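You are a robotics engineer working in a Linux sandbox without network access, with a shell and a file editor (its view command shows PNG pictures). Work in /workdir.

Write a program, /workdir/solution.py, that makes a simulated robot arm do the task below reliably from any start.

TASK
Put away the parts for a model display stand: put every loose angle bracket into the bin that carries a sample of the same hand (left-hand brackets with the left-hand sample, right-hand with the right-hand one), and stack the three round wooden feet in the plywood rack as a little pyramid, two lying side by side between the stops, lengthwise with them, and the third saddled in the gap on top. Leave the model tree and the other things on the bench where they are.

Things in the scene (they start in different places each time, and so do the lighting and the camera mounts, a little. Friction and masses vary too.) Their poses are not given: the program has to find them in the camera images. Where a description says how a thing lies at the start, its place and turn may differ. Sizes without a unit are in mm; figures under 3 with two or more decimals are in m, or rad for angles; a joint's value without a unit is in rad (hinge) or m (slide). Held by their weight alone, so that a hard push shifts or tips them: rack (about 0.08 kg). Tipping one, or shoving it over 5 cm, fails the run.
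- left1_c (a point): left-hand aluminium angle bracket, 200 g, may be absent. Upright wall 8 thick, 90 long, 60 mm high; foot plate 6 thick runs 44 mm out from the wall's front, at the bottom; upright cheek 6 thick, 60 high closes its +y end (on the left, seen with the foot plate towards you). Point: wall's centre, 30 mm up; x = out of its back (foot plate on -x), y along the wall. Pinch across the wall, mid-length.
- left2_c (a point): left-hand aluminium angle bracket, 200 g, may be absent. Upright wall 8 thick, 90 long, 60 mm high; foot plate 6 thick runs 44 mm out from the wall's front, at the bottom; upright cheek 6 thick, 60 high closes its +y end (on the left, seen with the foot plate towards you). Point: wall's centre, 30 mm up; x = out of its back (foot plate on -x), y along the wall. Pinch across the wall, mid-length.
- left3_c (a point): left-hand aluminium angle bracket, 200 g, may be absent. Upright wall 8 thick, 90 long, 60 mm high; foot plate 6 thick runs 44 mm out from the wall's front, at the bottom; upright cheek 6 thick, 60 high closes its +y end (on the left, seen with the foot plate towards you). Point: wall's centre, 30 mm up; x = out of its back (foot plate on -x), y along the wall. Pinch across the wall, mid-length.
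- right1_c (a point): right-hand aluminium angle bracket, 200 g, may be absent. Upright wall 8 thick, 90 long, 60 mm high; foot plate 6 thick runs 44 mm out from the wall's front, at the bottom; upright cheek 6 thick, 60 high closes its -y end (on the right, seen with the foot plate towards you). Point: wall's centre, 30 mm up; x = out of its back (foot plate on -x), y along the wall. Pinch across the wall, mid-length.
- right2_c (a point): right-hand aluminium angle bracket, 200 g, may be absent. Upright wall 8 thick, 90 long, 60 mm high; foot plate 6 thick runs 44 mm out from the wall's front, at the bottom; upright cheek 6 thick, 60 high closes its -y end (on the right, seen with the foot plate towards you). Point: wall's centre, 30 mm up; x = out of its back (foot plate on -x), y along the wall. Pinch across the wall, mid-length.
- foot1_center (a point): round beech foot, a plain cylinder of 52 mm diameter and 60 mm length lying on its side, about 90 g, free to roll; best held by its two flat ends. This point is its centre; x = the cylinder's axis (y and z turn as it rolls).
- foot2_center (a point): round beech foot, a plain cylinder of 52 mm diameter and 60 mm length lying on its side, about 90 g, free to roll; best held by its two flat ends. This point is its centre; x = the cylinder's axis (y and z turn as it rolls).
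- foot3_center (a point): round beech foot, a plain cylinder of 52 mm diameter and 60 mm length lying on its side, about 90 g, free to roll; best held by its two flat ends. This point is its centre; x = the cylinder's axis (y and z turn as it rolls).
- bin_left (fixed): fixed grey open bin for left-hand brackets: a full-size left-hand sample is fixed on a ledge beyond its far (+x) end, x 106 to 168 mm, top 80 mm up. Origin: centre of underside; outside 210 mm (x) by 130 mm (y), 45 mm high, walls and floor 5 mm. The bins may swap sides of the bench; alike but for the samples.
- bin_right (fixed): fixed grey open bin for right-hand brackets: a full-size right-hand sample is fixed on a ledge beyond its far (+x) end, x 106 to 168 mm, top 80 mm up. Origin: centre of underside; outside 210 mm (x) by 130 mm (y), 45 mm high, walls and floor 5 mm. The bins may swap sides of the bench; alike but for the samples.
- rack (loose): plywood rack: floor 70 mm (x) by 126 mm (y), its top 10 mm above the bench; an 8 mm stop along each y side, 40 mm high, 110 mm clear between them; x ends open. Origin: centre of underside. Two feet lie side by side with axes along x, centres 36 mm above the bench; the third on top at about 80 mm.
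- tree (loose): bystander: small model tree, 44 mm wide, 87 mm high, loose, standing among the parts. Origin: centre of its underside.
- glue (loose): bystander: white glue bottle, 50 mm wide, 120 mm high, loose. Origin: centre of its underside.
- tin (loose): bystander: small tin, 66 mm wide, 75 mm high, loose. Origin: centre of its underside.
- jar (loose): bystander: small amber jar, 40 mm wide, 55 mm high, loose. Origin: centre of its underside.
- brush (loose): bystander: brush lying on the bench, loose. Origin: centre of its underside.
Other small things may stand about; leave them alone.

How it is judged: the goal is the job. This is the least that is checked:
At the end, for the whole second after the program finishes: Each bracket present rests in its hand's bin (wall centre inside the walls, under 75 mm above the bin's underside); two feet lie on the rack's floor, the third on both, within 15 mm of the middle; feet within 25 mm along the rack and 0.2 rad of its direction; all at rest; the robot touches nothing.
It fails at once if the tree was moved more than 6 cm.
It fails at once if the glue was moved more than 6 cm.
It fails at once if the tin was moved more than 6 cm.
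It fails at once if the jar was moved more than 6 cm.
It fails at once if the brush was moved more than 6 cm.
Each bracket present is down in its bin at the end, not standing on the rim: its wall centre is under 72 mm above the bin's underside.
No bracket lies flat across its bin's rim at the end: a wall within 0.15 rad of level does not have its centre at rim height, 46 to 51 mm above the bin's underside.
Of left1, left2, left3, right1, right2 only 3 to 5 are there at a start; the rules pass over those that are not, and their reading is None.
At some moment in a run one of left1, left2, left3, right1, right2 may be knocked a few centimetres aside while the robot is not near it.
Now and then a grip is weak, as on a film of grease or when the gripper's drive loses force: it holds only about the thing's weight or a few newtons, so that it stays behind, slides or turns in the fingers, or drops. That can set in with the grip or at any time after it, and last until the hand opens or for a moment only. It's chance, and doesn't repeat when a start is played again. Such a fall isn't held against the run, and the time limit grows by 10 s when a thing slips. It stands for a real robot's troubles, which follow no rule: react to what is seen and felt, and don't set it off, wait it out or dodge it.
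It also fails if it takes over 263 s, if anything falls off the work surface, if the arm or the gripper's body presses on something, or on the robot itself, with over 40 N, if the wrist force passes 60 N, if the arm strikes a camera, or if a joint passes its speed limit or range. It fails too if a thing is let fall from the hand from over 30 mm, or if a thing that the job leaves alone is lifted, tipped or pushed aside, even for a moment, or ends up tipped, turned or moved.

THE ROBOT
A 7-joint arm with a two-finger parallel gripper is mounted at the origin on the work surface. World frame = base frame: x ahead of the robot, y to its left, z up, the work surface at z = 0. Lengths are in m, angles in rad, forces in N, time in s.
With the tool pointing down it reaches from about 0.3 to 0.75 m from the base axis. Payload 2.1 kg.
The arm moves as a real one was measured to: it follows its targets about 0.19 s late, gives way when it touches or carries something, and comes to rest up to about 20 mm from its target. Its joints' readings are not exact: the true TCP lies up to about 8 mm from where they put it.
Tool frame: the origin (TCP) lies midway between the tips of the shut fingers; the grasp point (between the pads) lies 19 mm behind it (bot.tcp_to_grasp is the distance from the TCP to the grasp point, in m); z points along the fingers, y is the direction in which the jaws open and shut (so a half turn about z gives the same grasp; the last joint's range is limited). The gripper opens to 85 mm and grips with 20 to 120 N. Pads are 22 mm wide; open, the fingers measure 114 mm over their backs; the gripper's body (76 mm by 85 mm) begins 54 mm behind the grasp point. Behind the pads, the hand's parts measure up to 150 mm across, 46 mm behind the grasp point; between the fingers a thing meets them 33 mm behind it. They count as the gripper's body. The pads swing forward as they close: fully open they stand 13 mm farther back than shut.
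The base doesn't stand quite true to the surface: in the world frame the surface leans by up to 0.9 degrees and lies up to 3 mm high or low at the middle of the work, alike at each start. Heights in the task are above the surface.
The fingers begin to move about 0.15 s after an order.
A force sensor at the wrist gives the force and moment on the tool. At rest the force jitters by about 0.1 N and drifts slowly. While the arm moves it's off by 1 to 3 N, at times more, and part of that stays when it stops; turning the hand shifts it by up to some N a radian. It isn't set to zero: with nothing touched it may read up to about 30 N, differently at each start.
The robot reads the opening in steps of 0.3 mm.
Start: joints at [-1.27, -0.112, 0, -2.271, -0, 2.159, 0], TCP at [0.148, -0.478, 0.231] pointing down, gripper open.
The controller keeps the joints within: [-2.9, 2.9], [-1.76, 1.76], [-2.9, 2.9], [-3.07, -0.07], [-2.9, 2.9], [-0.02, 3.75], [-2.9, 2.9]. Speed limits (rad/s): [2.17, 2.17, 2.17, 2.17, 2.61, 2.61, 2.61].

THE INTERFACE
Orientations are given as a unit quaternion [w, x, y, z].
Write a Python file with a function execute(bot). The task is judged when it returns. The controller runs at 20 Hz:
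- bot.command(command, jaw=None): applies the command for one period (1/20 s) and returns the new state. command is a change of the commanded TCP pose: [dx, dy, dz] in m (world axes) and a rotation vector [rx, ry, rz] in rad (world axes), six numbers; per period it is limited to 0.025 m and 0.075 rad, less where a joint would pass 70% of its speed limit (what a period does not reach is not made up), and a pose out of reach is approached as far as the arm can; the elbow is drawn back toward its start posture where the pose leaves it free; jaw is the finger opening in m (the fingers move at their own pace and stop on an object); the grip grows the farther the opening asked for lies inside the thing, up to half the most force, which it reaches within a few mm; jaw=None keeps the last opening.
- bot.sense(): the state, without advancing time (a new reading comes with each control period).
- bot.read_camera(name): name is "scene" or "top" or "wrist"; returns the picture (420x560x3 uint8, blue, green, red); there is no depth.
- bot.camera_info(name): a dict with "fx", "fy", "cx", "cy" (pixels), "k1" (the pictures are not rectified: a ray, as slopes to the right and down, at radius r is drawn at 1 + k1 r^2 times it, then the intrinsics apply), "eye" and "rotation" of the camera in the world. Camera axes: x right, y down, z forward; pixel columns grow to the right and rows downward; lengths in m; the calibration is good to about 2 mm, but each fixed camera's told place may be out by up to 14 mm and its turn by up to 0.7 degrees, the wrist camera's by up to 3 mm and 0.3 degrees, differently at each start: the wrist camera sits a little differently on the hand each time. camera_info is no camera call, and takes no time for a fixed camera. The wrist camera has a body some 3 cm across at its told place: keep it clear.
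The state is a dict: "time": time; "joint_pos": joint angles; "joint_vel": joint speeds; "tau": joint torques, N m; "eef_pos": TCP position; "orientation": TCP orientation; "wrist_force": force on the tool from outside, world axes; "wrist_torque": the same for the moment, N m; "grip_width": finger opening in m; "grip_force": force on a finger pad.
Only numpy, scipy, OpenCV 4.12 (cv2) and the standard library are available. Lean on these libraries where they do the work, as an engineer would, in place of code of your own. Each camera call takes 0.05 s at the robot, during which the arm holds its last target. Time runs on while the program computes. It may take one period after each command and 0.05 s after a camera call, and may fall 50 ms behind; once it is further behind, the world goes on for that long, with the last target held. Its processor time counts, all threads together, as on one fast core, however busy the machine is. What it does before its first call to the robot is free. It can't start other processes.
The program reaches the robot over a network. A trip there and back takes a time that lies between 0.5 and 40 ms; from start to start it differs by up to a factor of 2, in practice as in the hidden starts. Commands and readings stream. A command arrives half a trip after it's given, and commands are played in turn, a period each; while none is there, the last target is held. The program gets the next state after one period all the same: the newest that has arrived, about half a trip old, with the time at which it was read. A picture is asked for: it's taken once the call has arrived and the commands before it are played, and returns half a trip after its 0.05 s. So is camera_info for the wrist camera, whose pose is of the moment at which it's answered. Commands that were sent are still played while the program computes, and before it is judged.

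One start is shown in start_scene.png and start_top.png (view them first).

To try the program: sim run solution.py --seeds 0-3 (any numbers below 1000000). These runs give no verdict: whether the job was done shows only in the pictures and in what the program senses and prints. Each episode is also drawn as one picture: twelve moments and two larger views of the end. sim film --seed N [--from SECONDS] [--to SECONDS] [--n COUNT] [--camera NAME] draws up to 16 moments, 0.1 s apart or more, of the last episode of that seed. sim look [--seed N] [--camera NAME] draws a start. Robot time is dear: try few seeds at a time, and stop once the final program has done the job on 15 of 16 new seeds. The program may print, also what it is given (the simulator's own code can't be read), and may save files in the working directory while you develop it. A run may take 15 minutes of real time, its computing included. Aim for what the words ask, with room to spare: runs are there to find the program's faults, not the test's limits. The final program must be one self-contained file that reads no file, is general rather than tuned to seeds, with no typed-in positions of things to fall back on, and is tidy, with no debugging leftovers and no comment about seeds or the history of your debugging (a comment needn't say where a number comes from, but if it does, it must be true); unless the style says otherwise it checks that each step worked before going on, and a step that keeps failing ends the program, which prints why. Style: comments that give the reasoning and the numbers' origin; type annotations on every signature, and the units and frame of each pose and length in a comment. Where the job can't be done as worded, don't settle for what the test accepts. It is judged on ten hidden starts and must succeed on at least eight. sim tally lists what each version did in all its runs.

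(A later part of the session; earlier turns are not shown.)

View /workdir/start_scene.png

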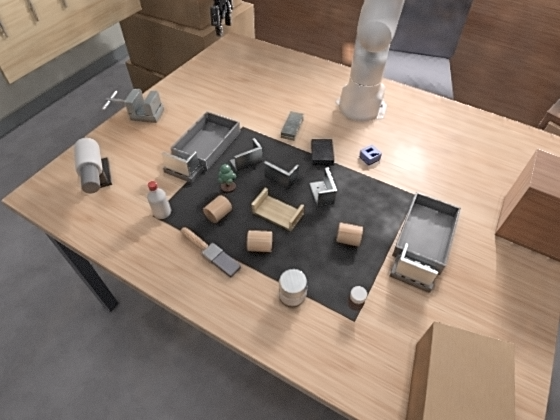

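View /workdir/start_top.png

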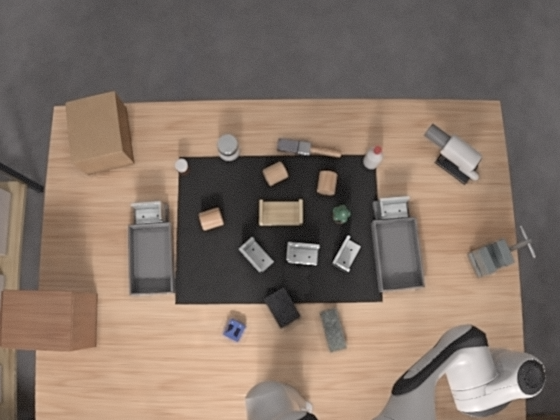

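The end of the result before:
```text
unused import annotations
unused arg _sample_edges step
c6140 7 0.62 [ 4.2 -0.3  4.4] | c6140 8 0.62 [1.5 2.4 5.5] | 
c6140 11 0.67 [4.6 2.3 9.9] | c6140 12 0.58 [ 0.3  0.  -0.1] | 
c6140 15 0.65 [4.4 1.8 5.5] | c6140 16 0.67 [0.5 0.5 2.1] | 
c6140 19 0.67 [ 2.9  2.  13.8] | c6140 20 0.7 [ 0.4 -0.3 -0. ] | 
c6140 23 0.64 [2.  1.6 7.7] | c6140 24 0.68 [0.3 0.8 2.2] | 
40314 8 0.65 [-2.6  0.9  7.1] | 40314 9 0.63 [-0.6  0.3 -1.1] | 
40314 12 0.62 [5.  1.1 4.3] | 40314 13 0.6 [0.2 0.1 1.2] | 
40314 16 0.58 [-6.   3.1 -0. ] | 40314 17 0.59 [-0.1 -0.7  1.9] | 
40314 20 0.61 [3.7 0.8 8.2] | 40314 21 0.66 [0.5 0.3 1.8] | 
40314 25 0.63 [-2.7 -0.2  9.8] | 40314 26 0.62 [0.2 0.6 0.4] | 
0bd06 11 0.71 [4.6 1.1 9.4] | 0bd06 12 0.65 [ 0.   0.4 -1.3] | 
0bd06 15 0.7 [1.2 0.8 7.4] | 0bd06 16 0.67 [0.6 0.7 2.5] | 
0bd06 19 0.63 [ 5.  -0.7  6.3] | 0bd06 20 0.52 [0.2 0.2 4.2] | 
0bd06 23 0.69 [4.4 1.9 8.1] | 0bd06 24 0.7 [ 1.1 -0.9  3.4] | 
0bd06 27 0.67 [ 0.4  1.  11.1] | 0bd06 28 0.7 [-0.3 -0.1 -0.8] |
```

```bash
cd /workdir && sim run solution.py --seeds 300-303; sim tally | tail -1
```

```text
seed 300: ran (137.38 s, 8.56 s of it while the program computed)
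  peaks (forces smoothed over 0.04 s; joint_speed as a share of its limit): {'wrist_N': 5.82, 'joint_speed': 0.51}
  printed:
    done: 3 left-hand and 1 right-hand brackets are in their bins, and the feet are stacked
seed 301: ran (145.32 s, 7.33 s of it while the program computed)
  peaks (forces smoothed over 0.04 s; joint_speed as a share of its limit): {'wrist_N': 5.44, 'joint_speed': 0.54}
  printed:
    done: 3 left-hand and 1 right-hand brackets are in their bins, and the feet are stacked
seed 302: ran (141.9 s, 7.68 s of it while the program computed)
  peaks (forces smoothed over 0.04 s; joint_speed as a share of its limit): {'wrist_N': 6.21, 'joint_speed': 0.51}
  printed:
    73 s: the foot was not held firmly and is set down again
    121 s: the foot was not held firmly and is set down again
    done: 2 left-hand and 1 right-hand brackets are in their bins, and the feet are stacked
seed 303: ran (162.8 s, 10.11 s of it while the program computed)
  peaks (forces smoothed over 0.04 s; joint_speed as a share of its limit): {'wrist_N': 5.39, 'joint_speed': 0.58}
  printed:
    done: 3 left-hand and 2 right-hand brackets are in their bins, and the feet are stacked
seed 300 drawn, picture: /workdir/pics/film_41_300.png
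seed 301 drawn, picture: /workdir/pics/film_41_301.png
seed 302 drawn, picture: /workdir/pics/film_41_302.png
seed 303 drawn, picture: /workdir/pics/film_41_303.png
4 run
version 22, solution.py as it stands: 4 runs, on seeds 300-303; peak wrist force 6 N, highest fall 0 mm, largest shift of a thing to be left alone 0 mm
```

```bash
cd /workdir && cat > ends.py <<'EOF'
import sys,glob,cv2,numpy as np
I=[]
for s in sys.argv[1:]:
    f=sorted(glob.glob(f'pics/film_*_{s}.png'),key=lambda p:int(p.split('_')[1]))[-1]
    im=cv2.imread(f)[675:,600:][120:350,130:480]
    im=cv2.resize(im,None,fx=2.7,fy=2.7,interpolation=cv2.INTER_CUBIC); cv2.putText(im,s,(5,25),0,.9,(0,255,255),2); I.append(im)
cv2.imwrite('m.png',np.vstack([np.hstack(I[i:i+2]) for i in range(0,len(I),2)]))
EOF
python ends.py 300 301 302 303
```

View /workdir/m.png

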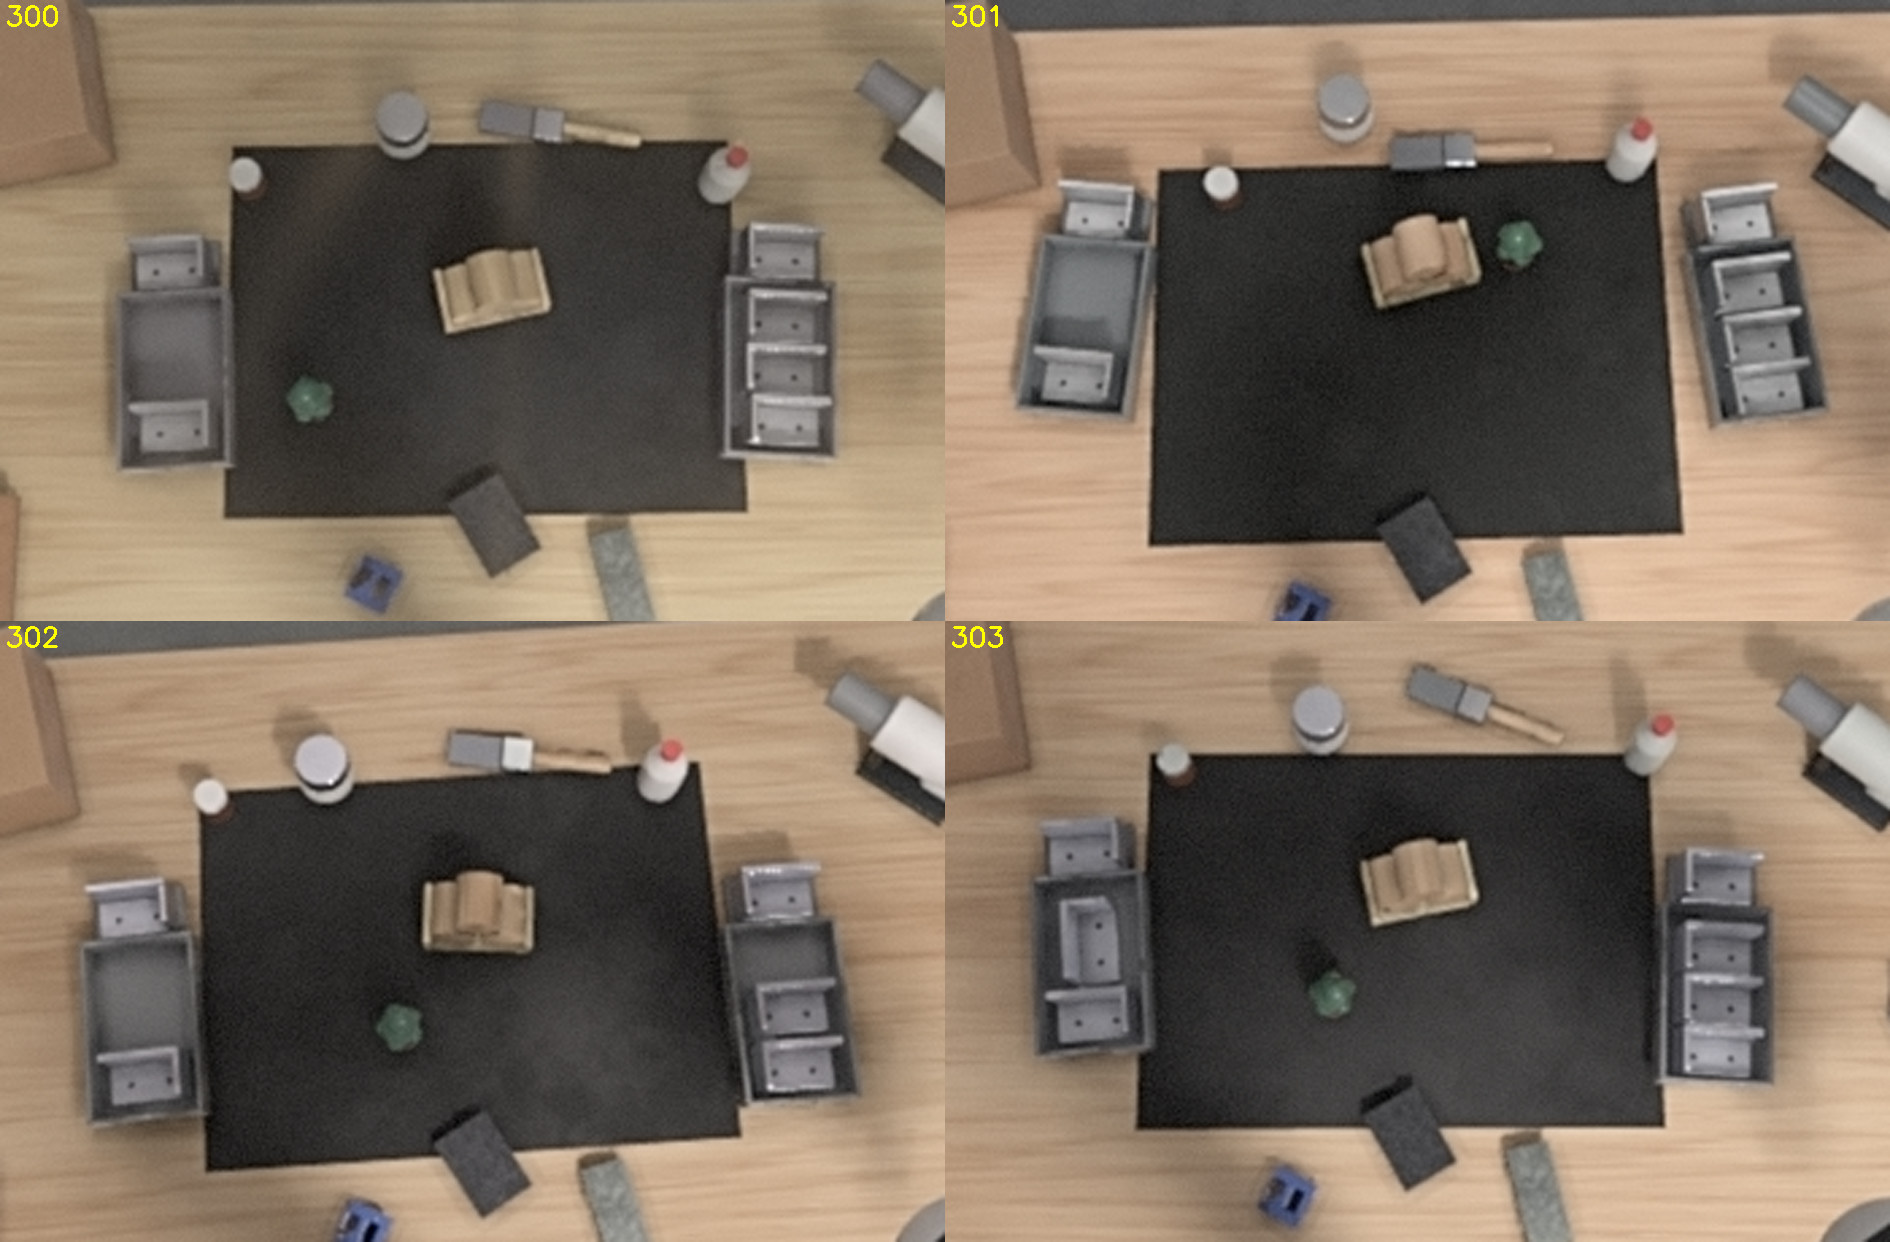

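```bash
cd /workdir && sim run solution.py --seeds 304-307 | grep -v drawn; sim tally | tail -1; python ends.py 304 305 306 307
```

View /workdir/m.png

```text
seed 304: ran (138.94 s, 7.32 s of it while the program computed)
  peaks (forces smoothed over 0.04 s; joint_speed as a share of its limit): {'wrist_N': 5.87, 'joint_speed': 0.53}
  printed:
    done: 2 left-hand and 2 right-hand brackets are in their bins, and the feet are stacked
seed 305: ran (159.0 s, 10.54 s of it while the program computed)
  peaks (forces smoothed over 0.04 s; joint_speed as a share of its limit): {'wrist_N': 6.7, 'joint_speed': 0.5}
  printed:
    98 s: the foot could not be held by its ends where it lay, and was moved
    done: 2 left-hand and 2 right-hand brackets are in their bins, and the feet are stacked
seed 306: ran (168.99 s, 11.21 s of it while the program computed)
  peaks (forces smoothed over 0.04 s; joint_speed as a share of its limit): {'wrist_N': 6.3, 'joint_speed': 0.56}
  printed:
    109 s: the foot was not held firmly and is set down again
    146 s: the foot could not be held by its ends where it lay, and was moved
    done: 2 left-hand and 2 right-hand brackets are in their bins, and the feet are stacked
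seed 307: ran (154.4 s, 9.78 s of it while the program computed)
  peaks (forces smoothed over 0.04 s; joint_speed as a share of its limit): {'wrist_N': 6.31, 'joint_speed': 0.52}
  printed:
    done: 3 left-hand and 2 right-hand brackets are in their bins, and the feet are stacked
4 run
version 22, solution.py as it stands: 8 runs, on seeds 300-307; peak wrist force 7 N, highest fall 0 mm, largest shift of a thing to be left alone 0 mm
```

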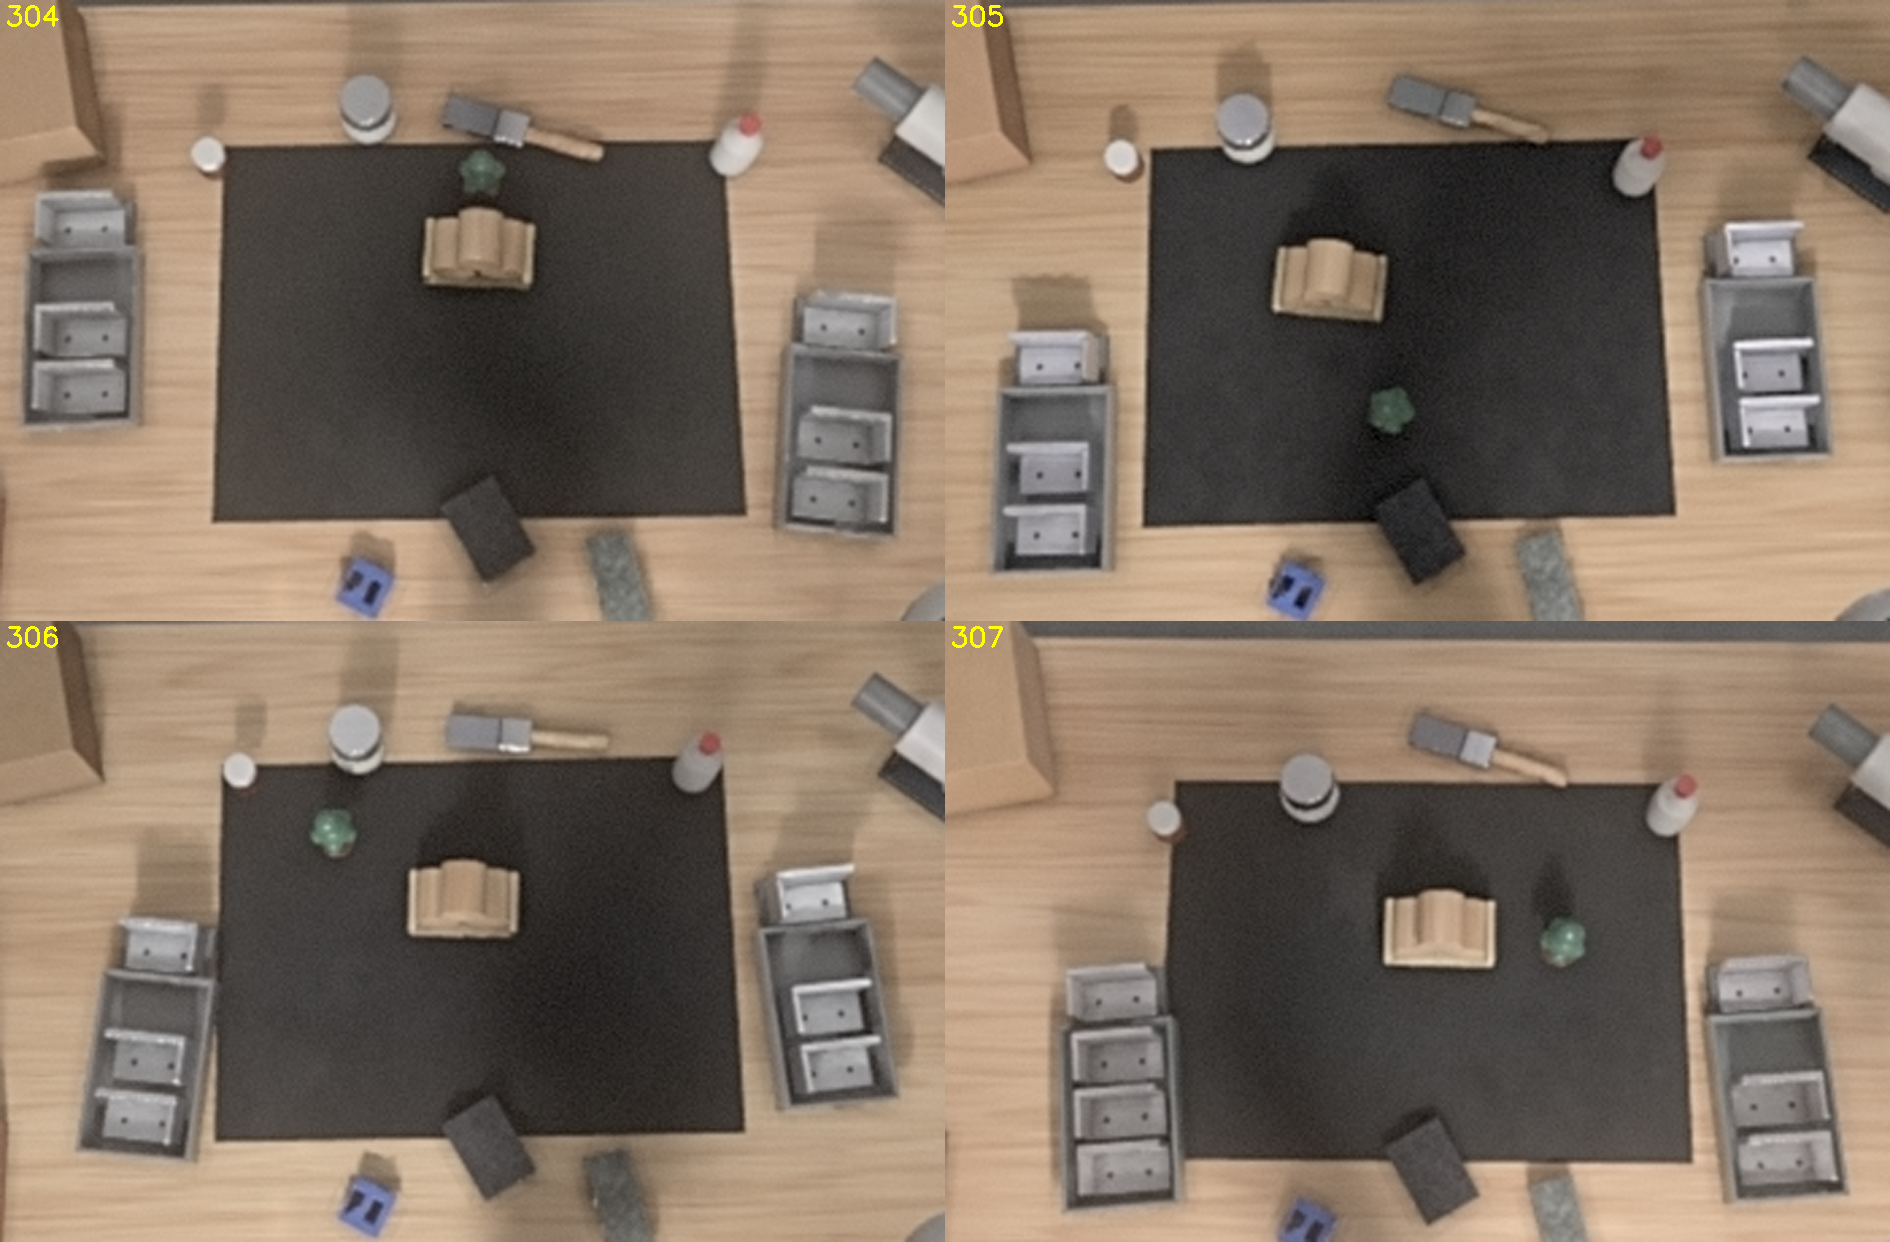

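```bash
cd /workdir && sim run solution.py --seeds 308-311 | grep -v drawn; sim tally | tail -1; python ends.py 308 309 310 311
```

View /workdir/m.png

```text
seed 308: ran (125.36 s, 8.12 s of it while the program computed)
  peaks (forces smoothed over 0.04 s; joint_speed as a share of its limit): {'wrist_N': 5.76, 'joint_speed': 0.48}
  printed:
    done: 1 left-hand and 2 right-hand brackets are in their bins, and the feet are stacked
seed 309: ran (157.15 s, 10.1 s of it while the program computed)
  peaks (forces smoothed over 0.04 s; joint_speed as a share of its limit): {'wrist_N': 6.36, 'joint_speed': 0.52}
  printed:
    done: 3 left-hand and 2 right-hand brackets are in their bins, and the feet are stacked
seed 310: ran (121.77 s, 7.58 s of it while the program computed)
  peaks (forces smoothed over 0.04 s; joint_speed as a share of its limit): {'wrist_N': 6.08, 'joint_speed': 0.54}
  printed:
    done: 2 left-hand and 1 right-hand brackets are in their bins, and the feet are stacked
seed 311: ran (125.63 s, 8.07 s of it while the program computed)
  peaks (forces smoothed over 0.04 s; joint_speed as a share of its limit): {'wrist_N': 8.55, 'joint_speed': 0.49}
  printed:
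    done: 2 left-hand and 1 right-hand brackets are in their bins, and the feet are stacked
4 run
version 22, solution.py as it stands: 12 runs, on seeds 300-311; peak wrist force 9 N, highest fall 0 mm, largest shift of a thing to be left alone 0 mm
```

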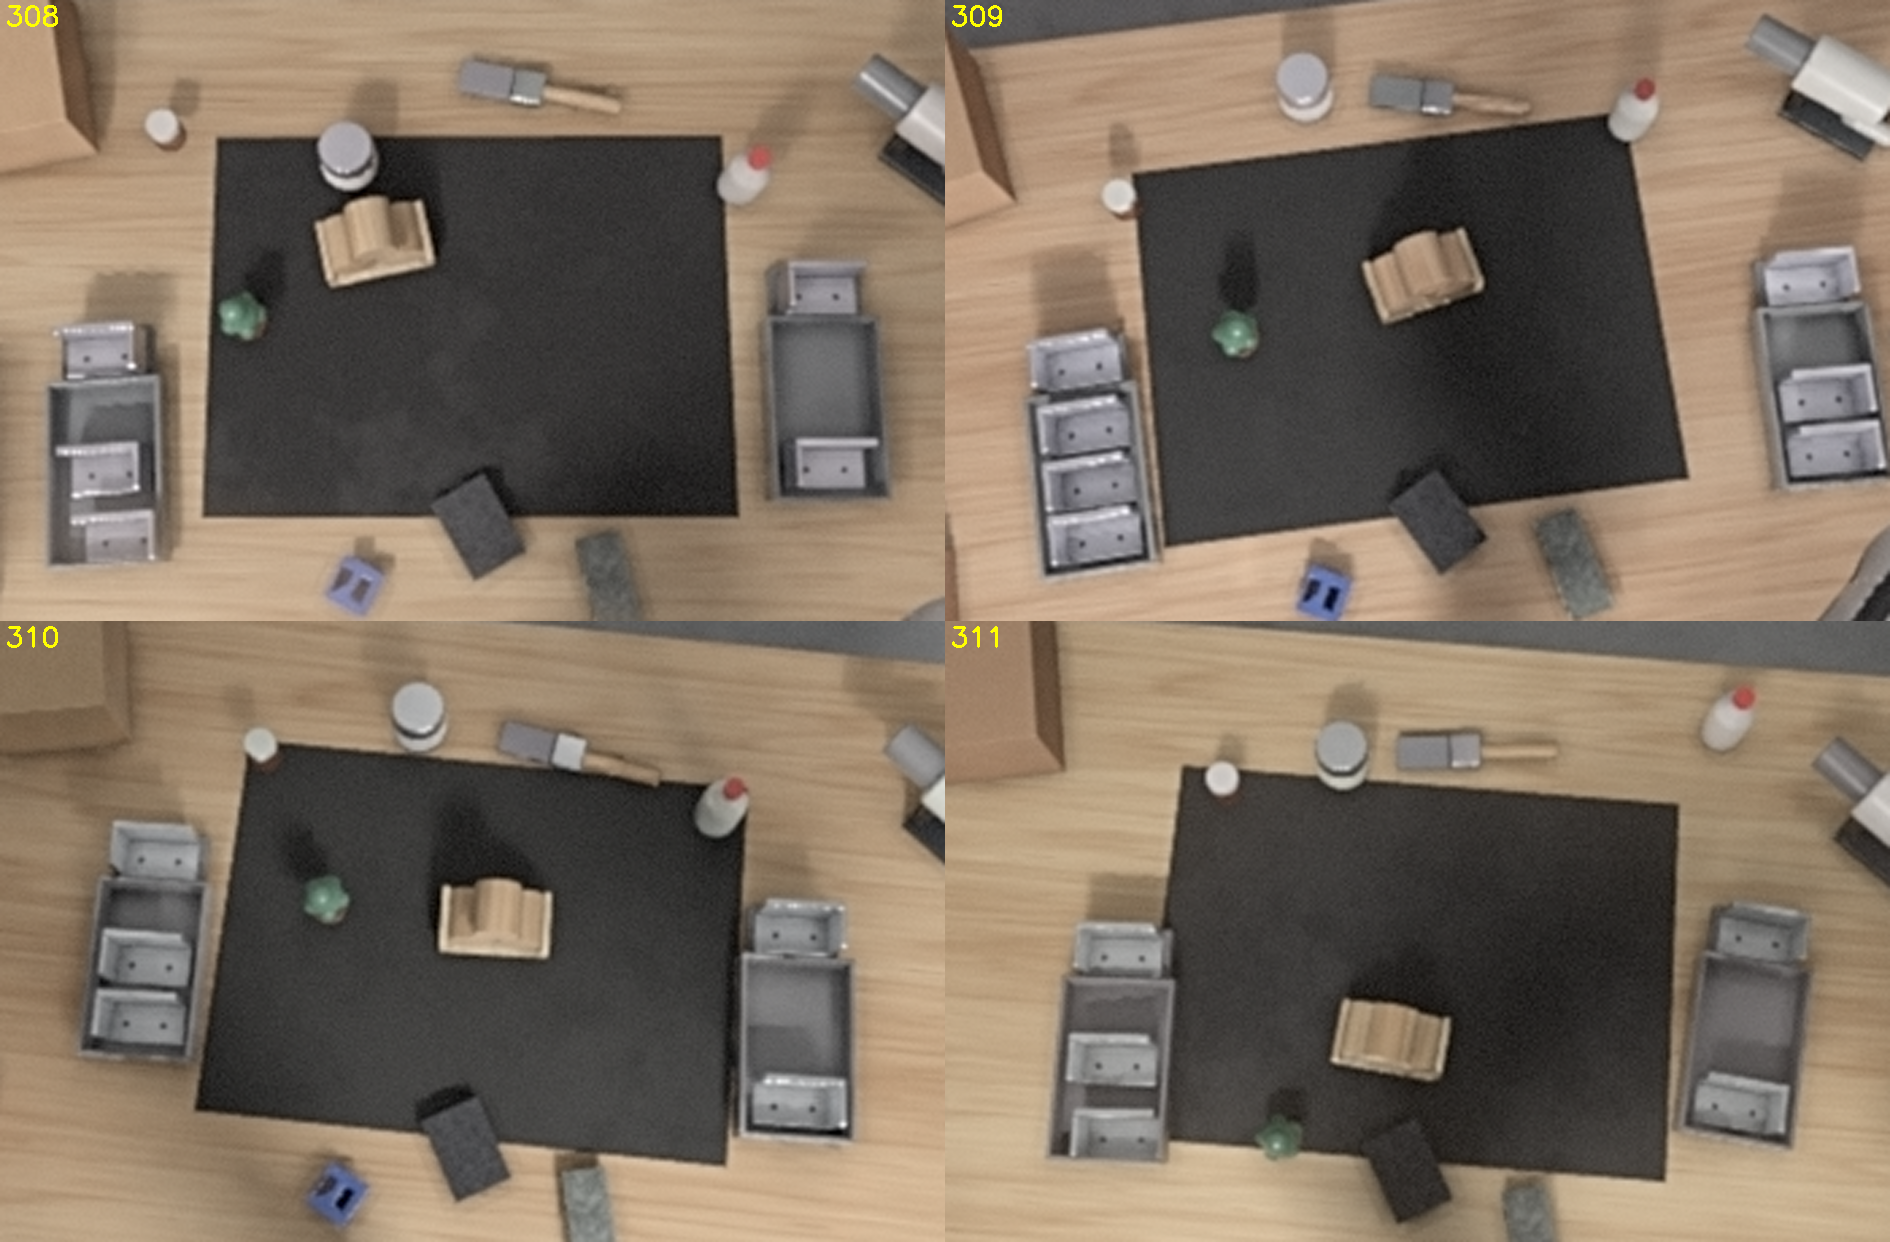

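```bash
cd /workdir && sim run solution.py --seeds 312-315 | grep -v drawn; sim tally | tail -6; python ends.py 312 313 314 315
```

View /workdir/m.png

```text
seed 312: ran (180.32 s, 10.78 s of it while the program computed)
  peaks (forces smoothed over 0.04 s; joint_speed as a share of its limit): {'wrist_N': 5.83, 'joint_speed': 0.56}
  printed:
    123 s: the feet do not lie in the rack as they should
    done: 3 left-hand and 2 right-hand brackets are in their bins, and the feet are stacked
seed 313: ran (170.18 s, 10.9 s of it while the program computed)
  peaks (forces smoothed over 0.04 s; joint_speed as a share of its limit): {'wrist_N': 5.69, 'joint_speed': 0.57}
  printed:
    done: 3 left-hand and 2 right-hand brackets are in their bins, and the feet are stacked
seed 314: ran (249.12 s, 18.76 s of it while the program computed)
  peaks (forces smoothed over 0.04 s; joint_speed as a share of its limit): {'wrist_N': 40.88, 'joint_speed': 0.57}
  printed:
    23 s: the left-hand bracket was not held firmly and is set down again
    the left-hand bracket met something 63 mm early
    the left-hand bracket met something 63 mm early
    the left-hand bracket met something 63 mm early
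    96 s: the left-hand bracket could not be set down at home
    the left-hand bracket met something 56 mm early
    the left-hand bracket met something 56 mm early
    the left-hand bracket met something 56 mm early
    130 s: the left-hand bracket could not be set down at home
    147 s: the left-hand bracket slipped from the fingers
    the left-hand bracket met something 56 mm early
    the left-hand bracket met something 56 mm early
    the left-hand bracket met something 56 mm early
    179 s: the left-hand bracket could not be set down at home
    the left-hand bracket met something 56 mm early
    the left-hand bracket met something 56 mm early
    the left-hand bracket met something 56 mm early
    213 s: the left-hand bracket could not be set down at home
    the left-hand bracket met something 56 mm early
    the left-hand bracket met something 56 mm early
    the left-hand bracket met something 56 mm early
    247 s: the left-hand bracket could not be set down at home
    stopped: six attempts in a row failed
seed 315: ran (143.52 s, 8.59 s of it while the program computed)
  peaks (forces smoothed over 0.04 s; joint_speed as a share of its limit): {'wrist_N': 5.84, 'joint_speed': 0.54}
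  printed:
    done: 2 left-hand and 2 right-hand brackets are in their bins, and the feet are stacked
4 run
version 17, x.py: 1 runs, on seeds 2; peak wrist force 8 N, highest fall 34 mm, largest shift of a thing to be left alone 0 mm
version 18, devsol.py: 4 runs, on seeds 100-103; peak wrist force 7 N, highest fall 5 mm, largest shift of a thing to be left alone 0 mm
version 19, solution.py: 4 runs, on seeds 200-203; peak wrist force 8 N, highest fall 0 mm, largest shift of a thing to be left alone 0 mm
version 20, x.py: 2 runs, on seeds 201-202; peak wrist force 6 N, highest fall 0 mm, largest shift of a thing to be left alone 0 mm
version 21, devsol.py: 1 runs, on seeds 202; peak wrist force 6 N, highest fall 1 mm, largest shift of a thing to be left alone 0 mm
version 22, solution.py as it stands: 16 runs, on seeds 300-315; peak wrist force 41 N, highest fall 33 mm, largest shift of a thing to be left alone 0 mm
```

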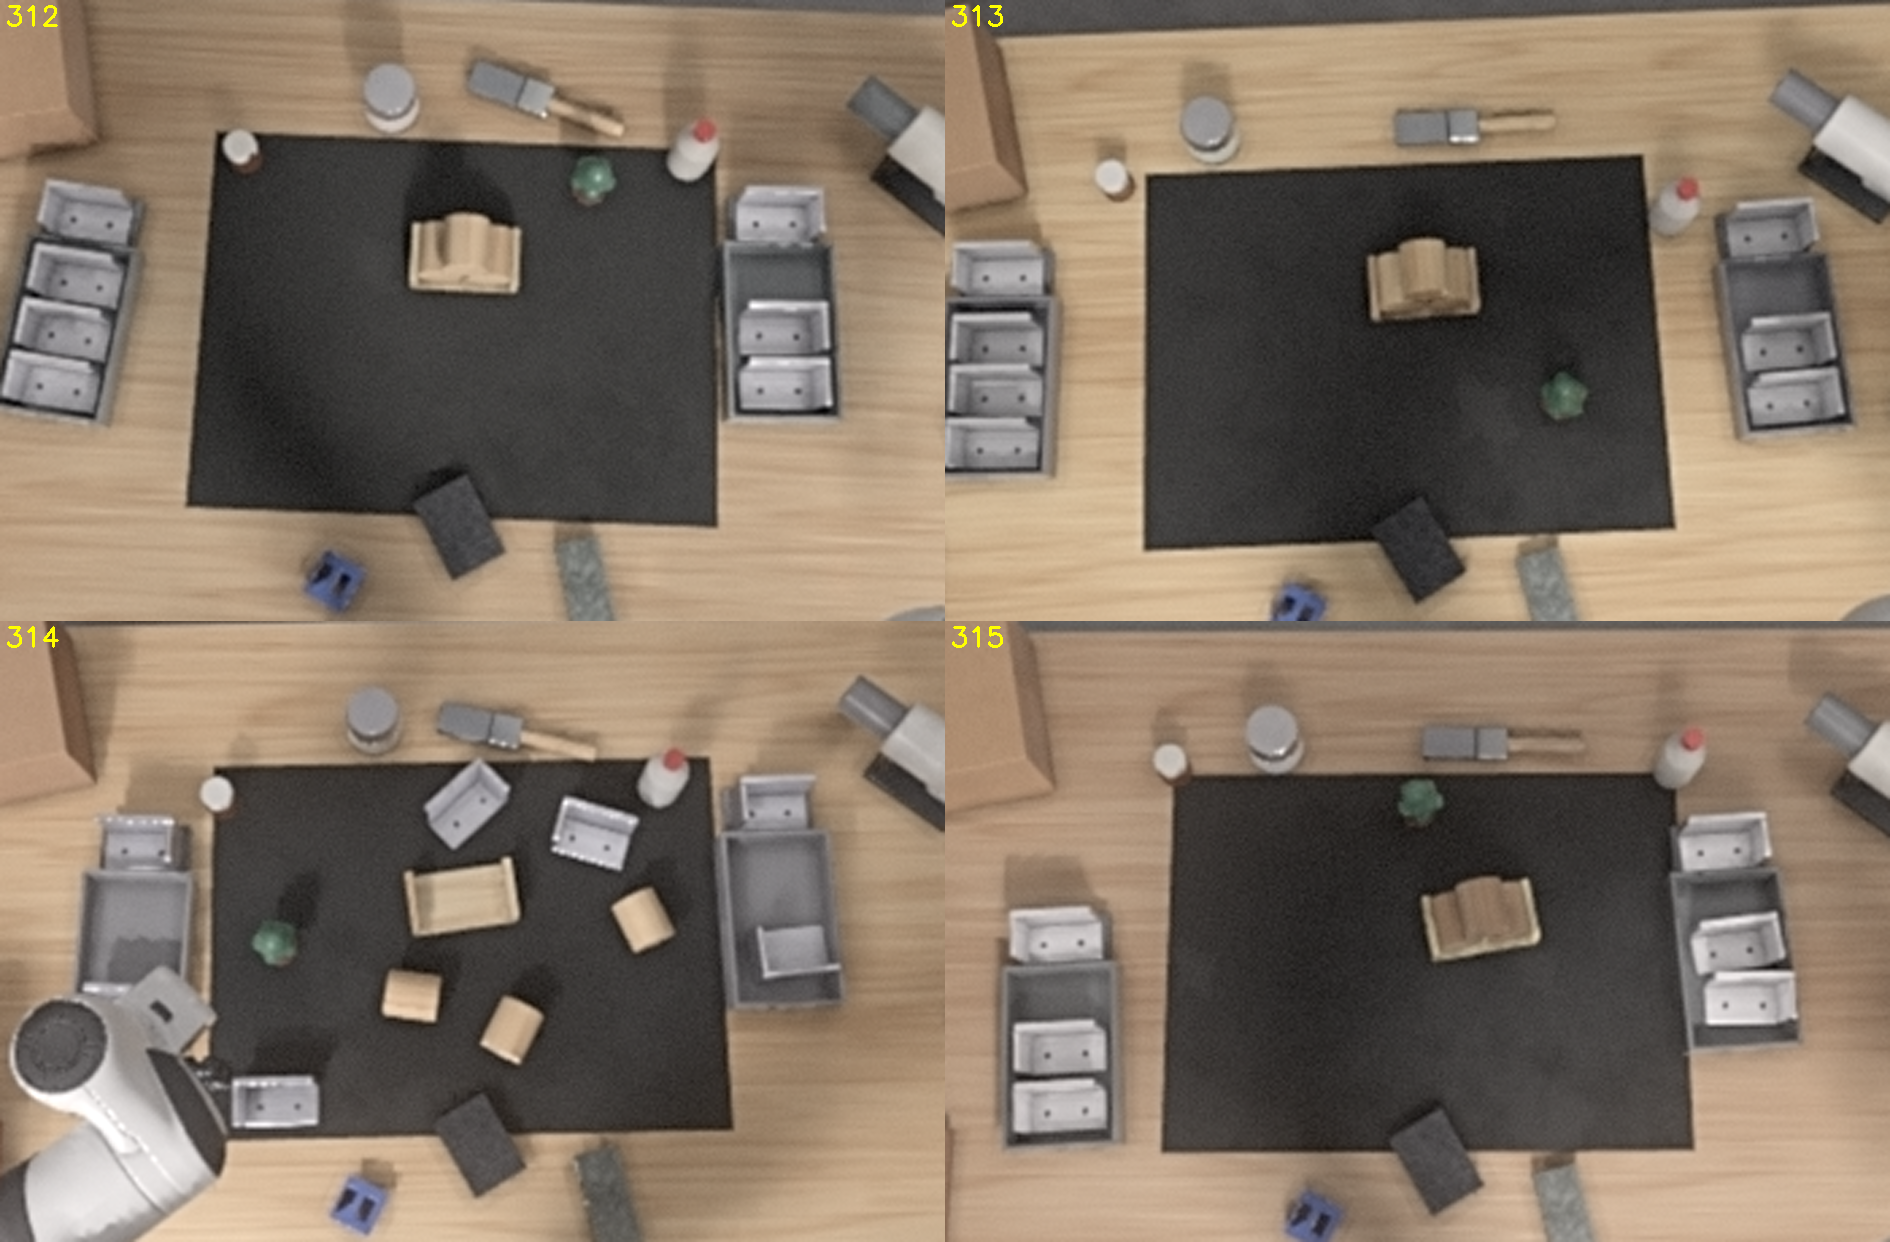

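```bash
cd /workdir && sim film --seed 312 --from 106 --to 136 --n 16 --camera wrist; sim film --seed 314 --from 36 --to 81 --n 16 --camera top; ls -t pics | head -3
```

```text
picture: /workdir/pics/part_0_312.png
picture: /workdir/pics/part_1_314.png
part_1_314.png
part_0_312.png
film_53_315.png
```

View /workdir/pics/part_0_312.png

View /workdir/pics/part_1_314.png

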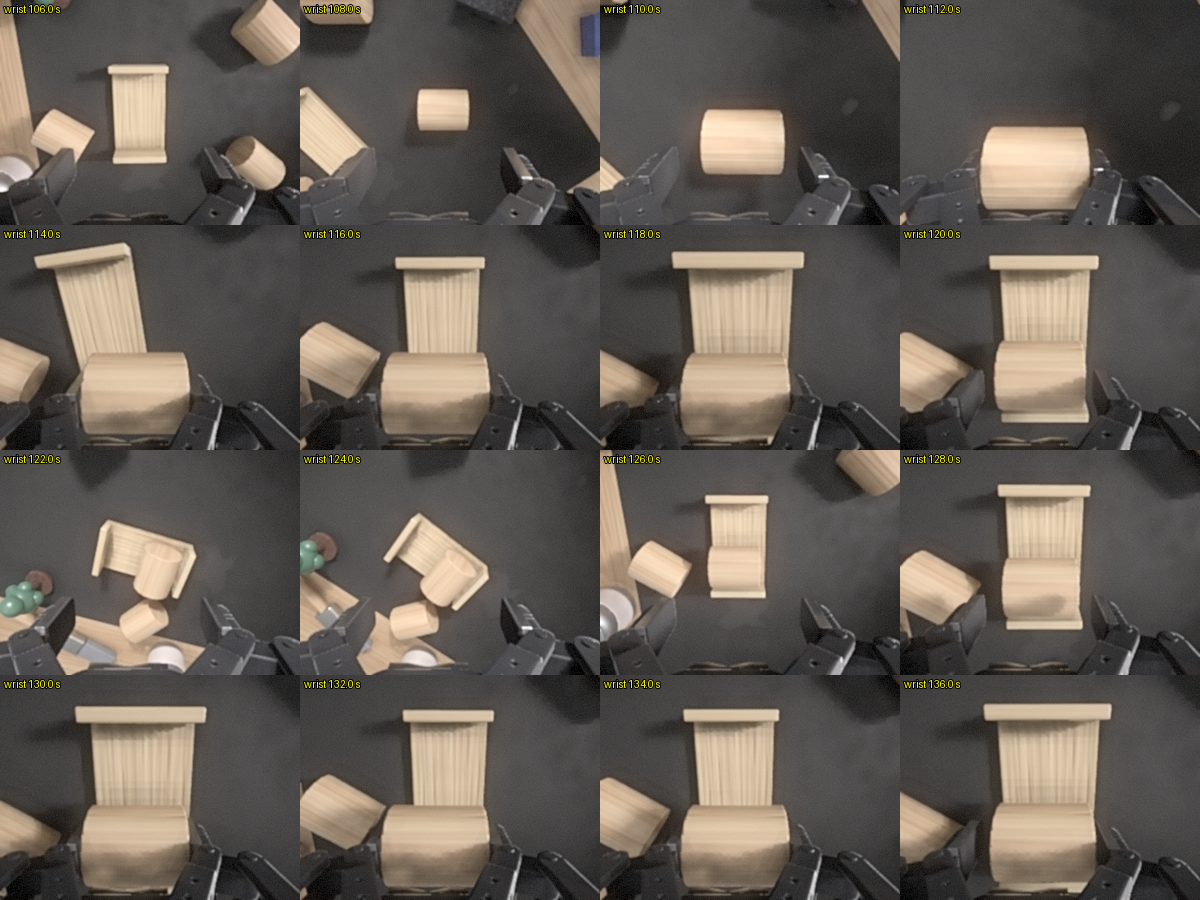

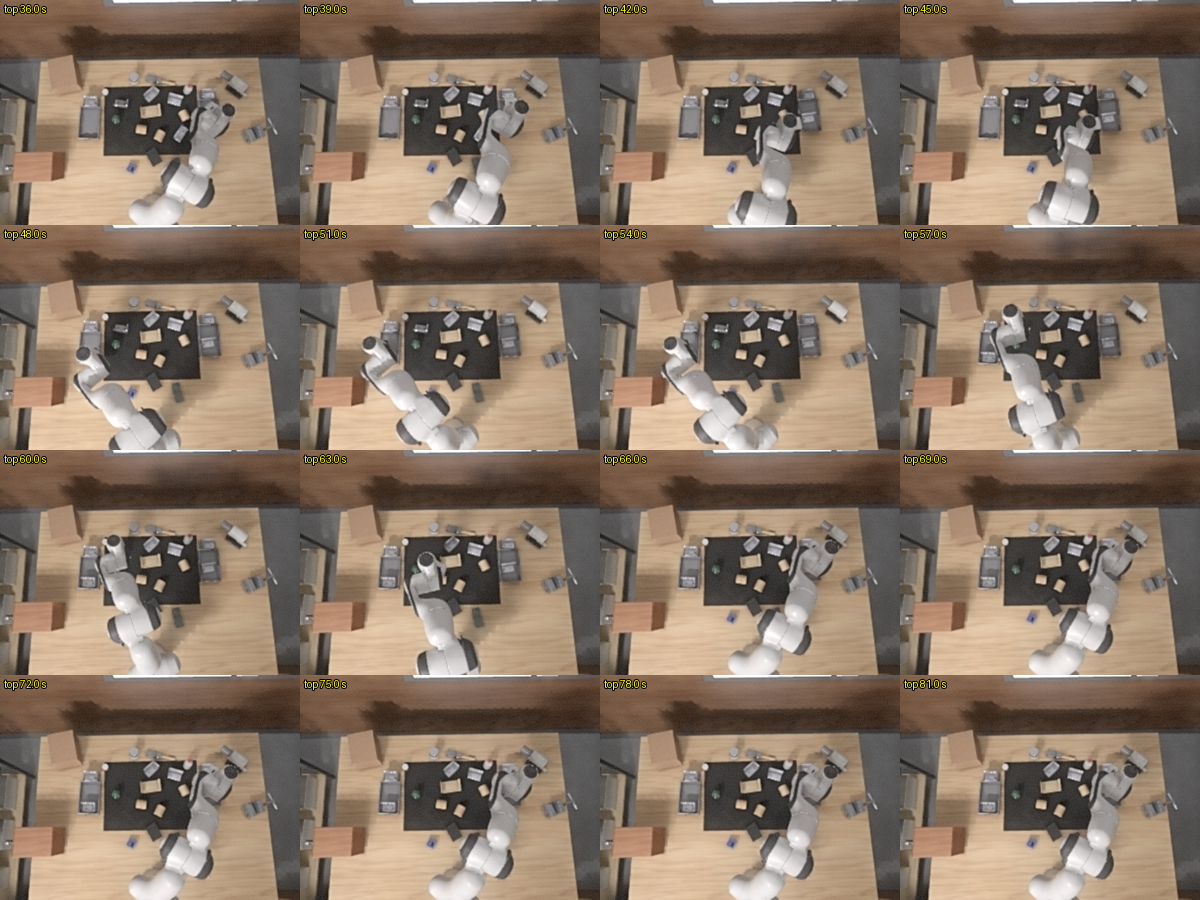

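```bash
cd /workdir && sim film --seed 314 --from 37 --to 67 --n 16 --camera wrist; sim film --seed 314 --from 131 --to 146 --n 16 --camera wrist
```

View /workdir/pics/part_2_314.png

View /workdir/pics/part_3_314.png

```text
picture: /workdir/pics/part_2_314.png
picture: /workdir/pics/part_3_314.png
```

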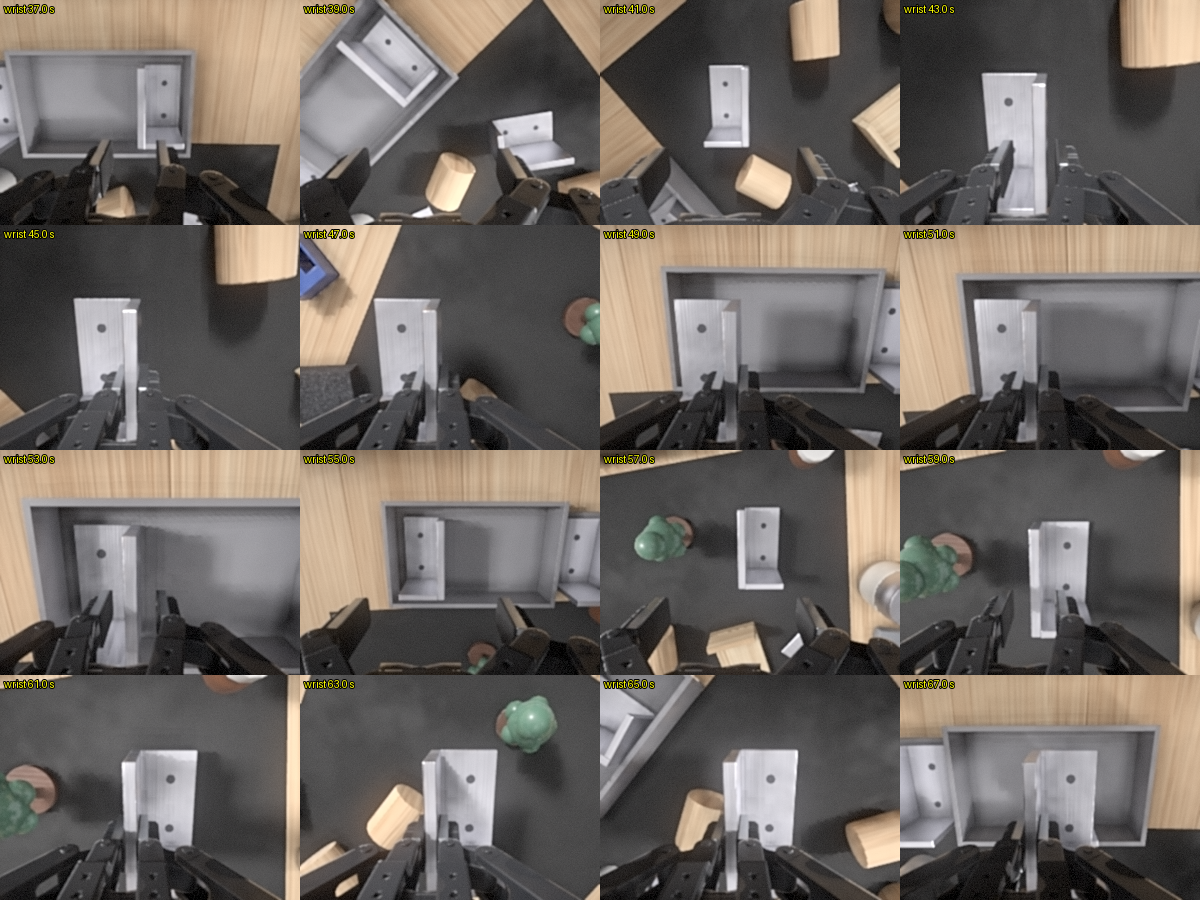

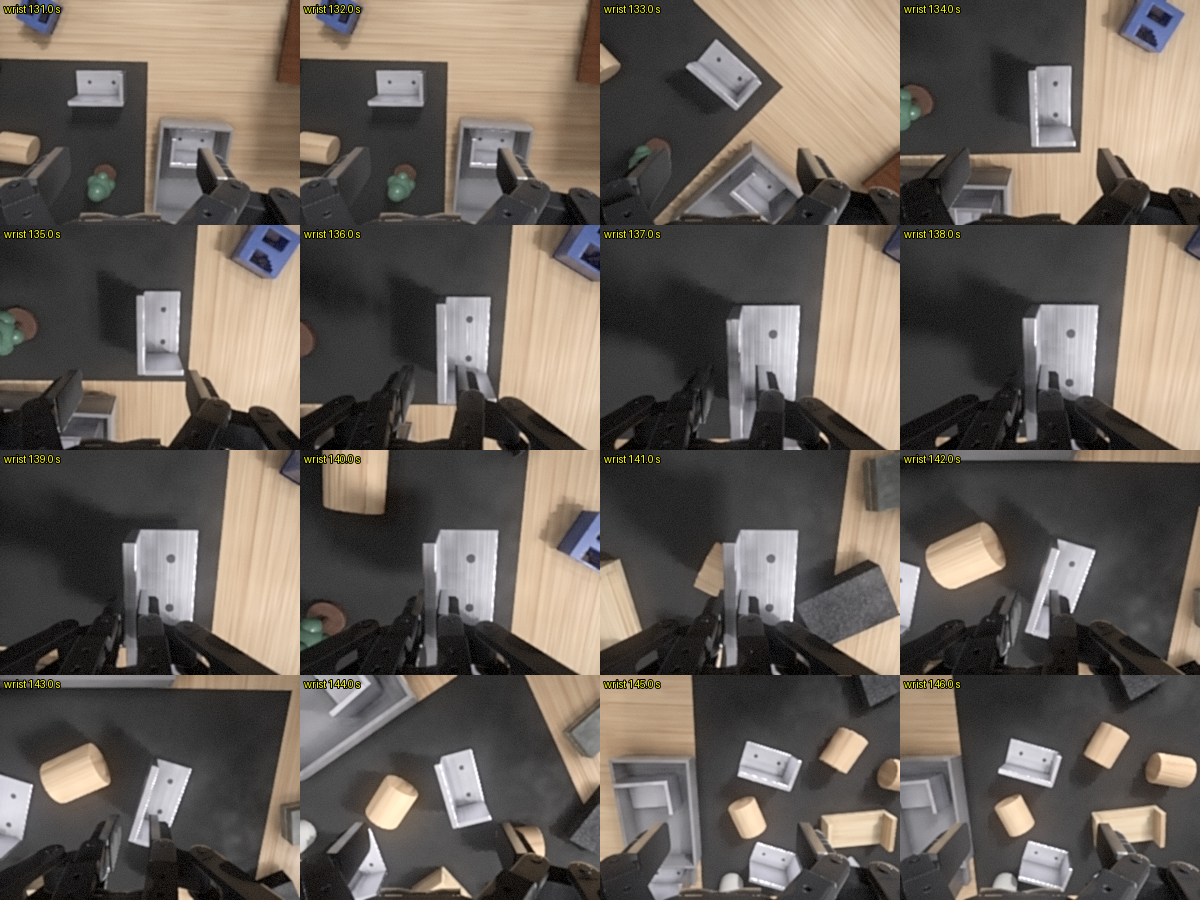

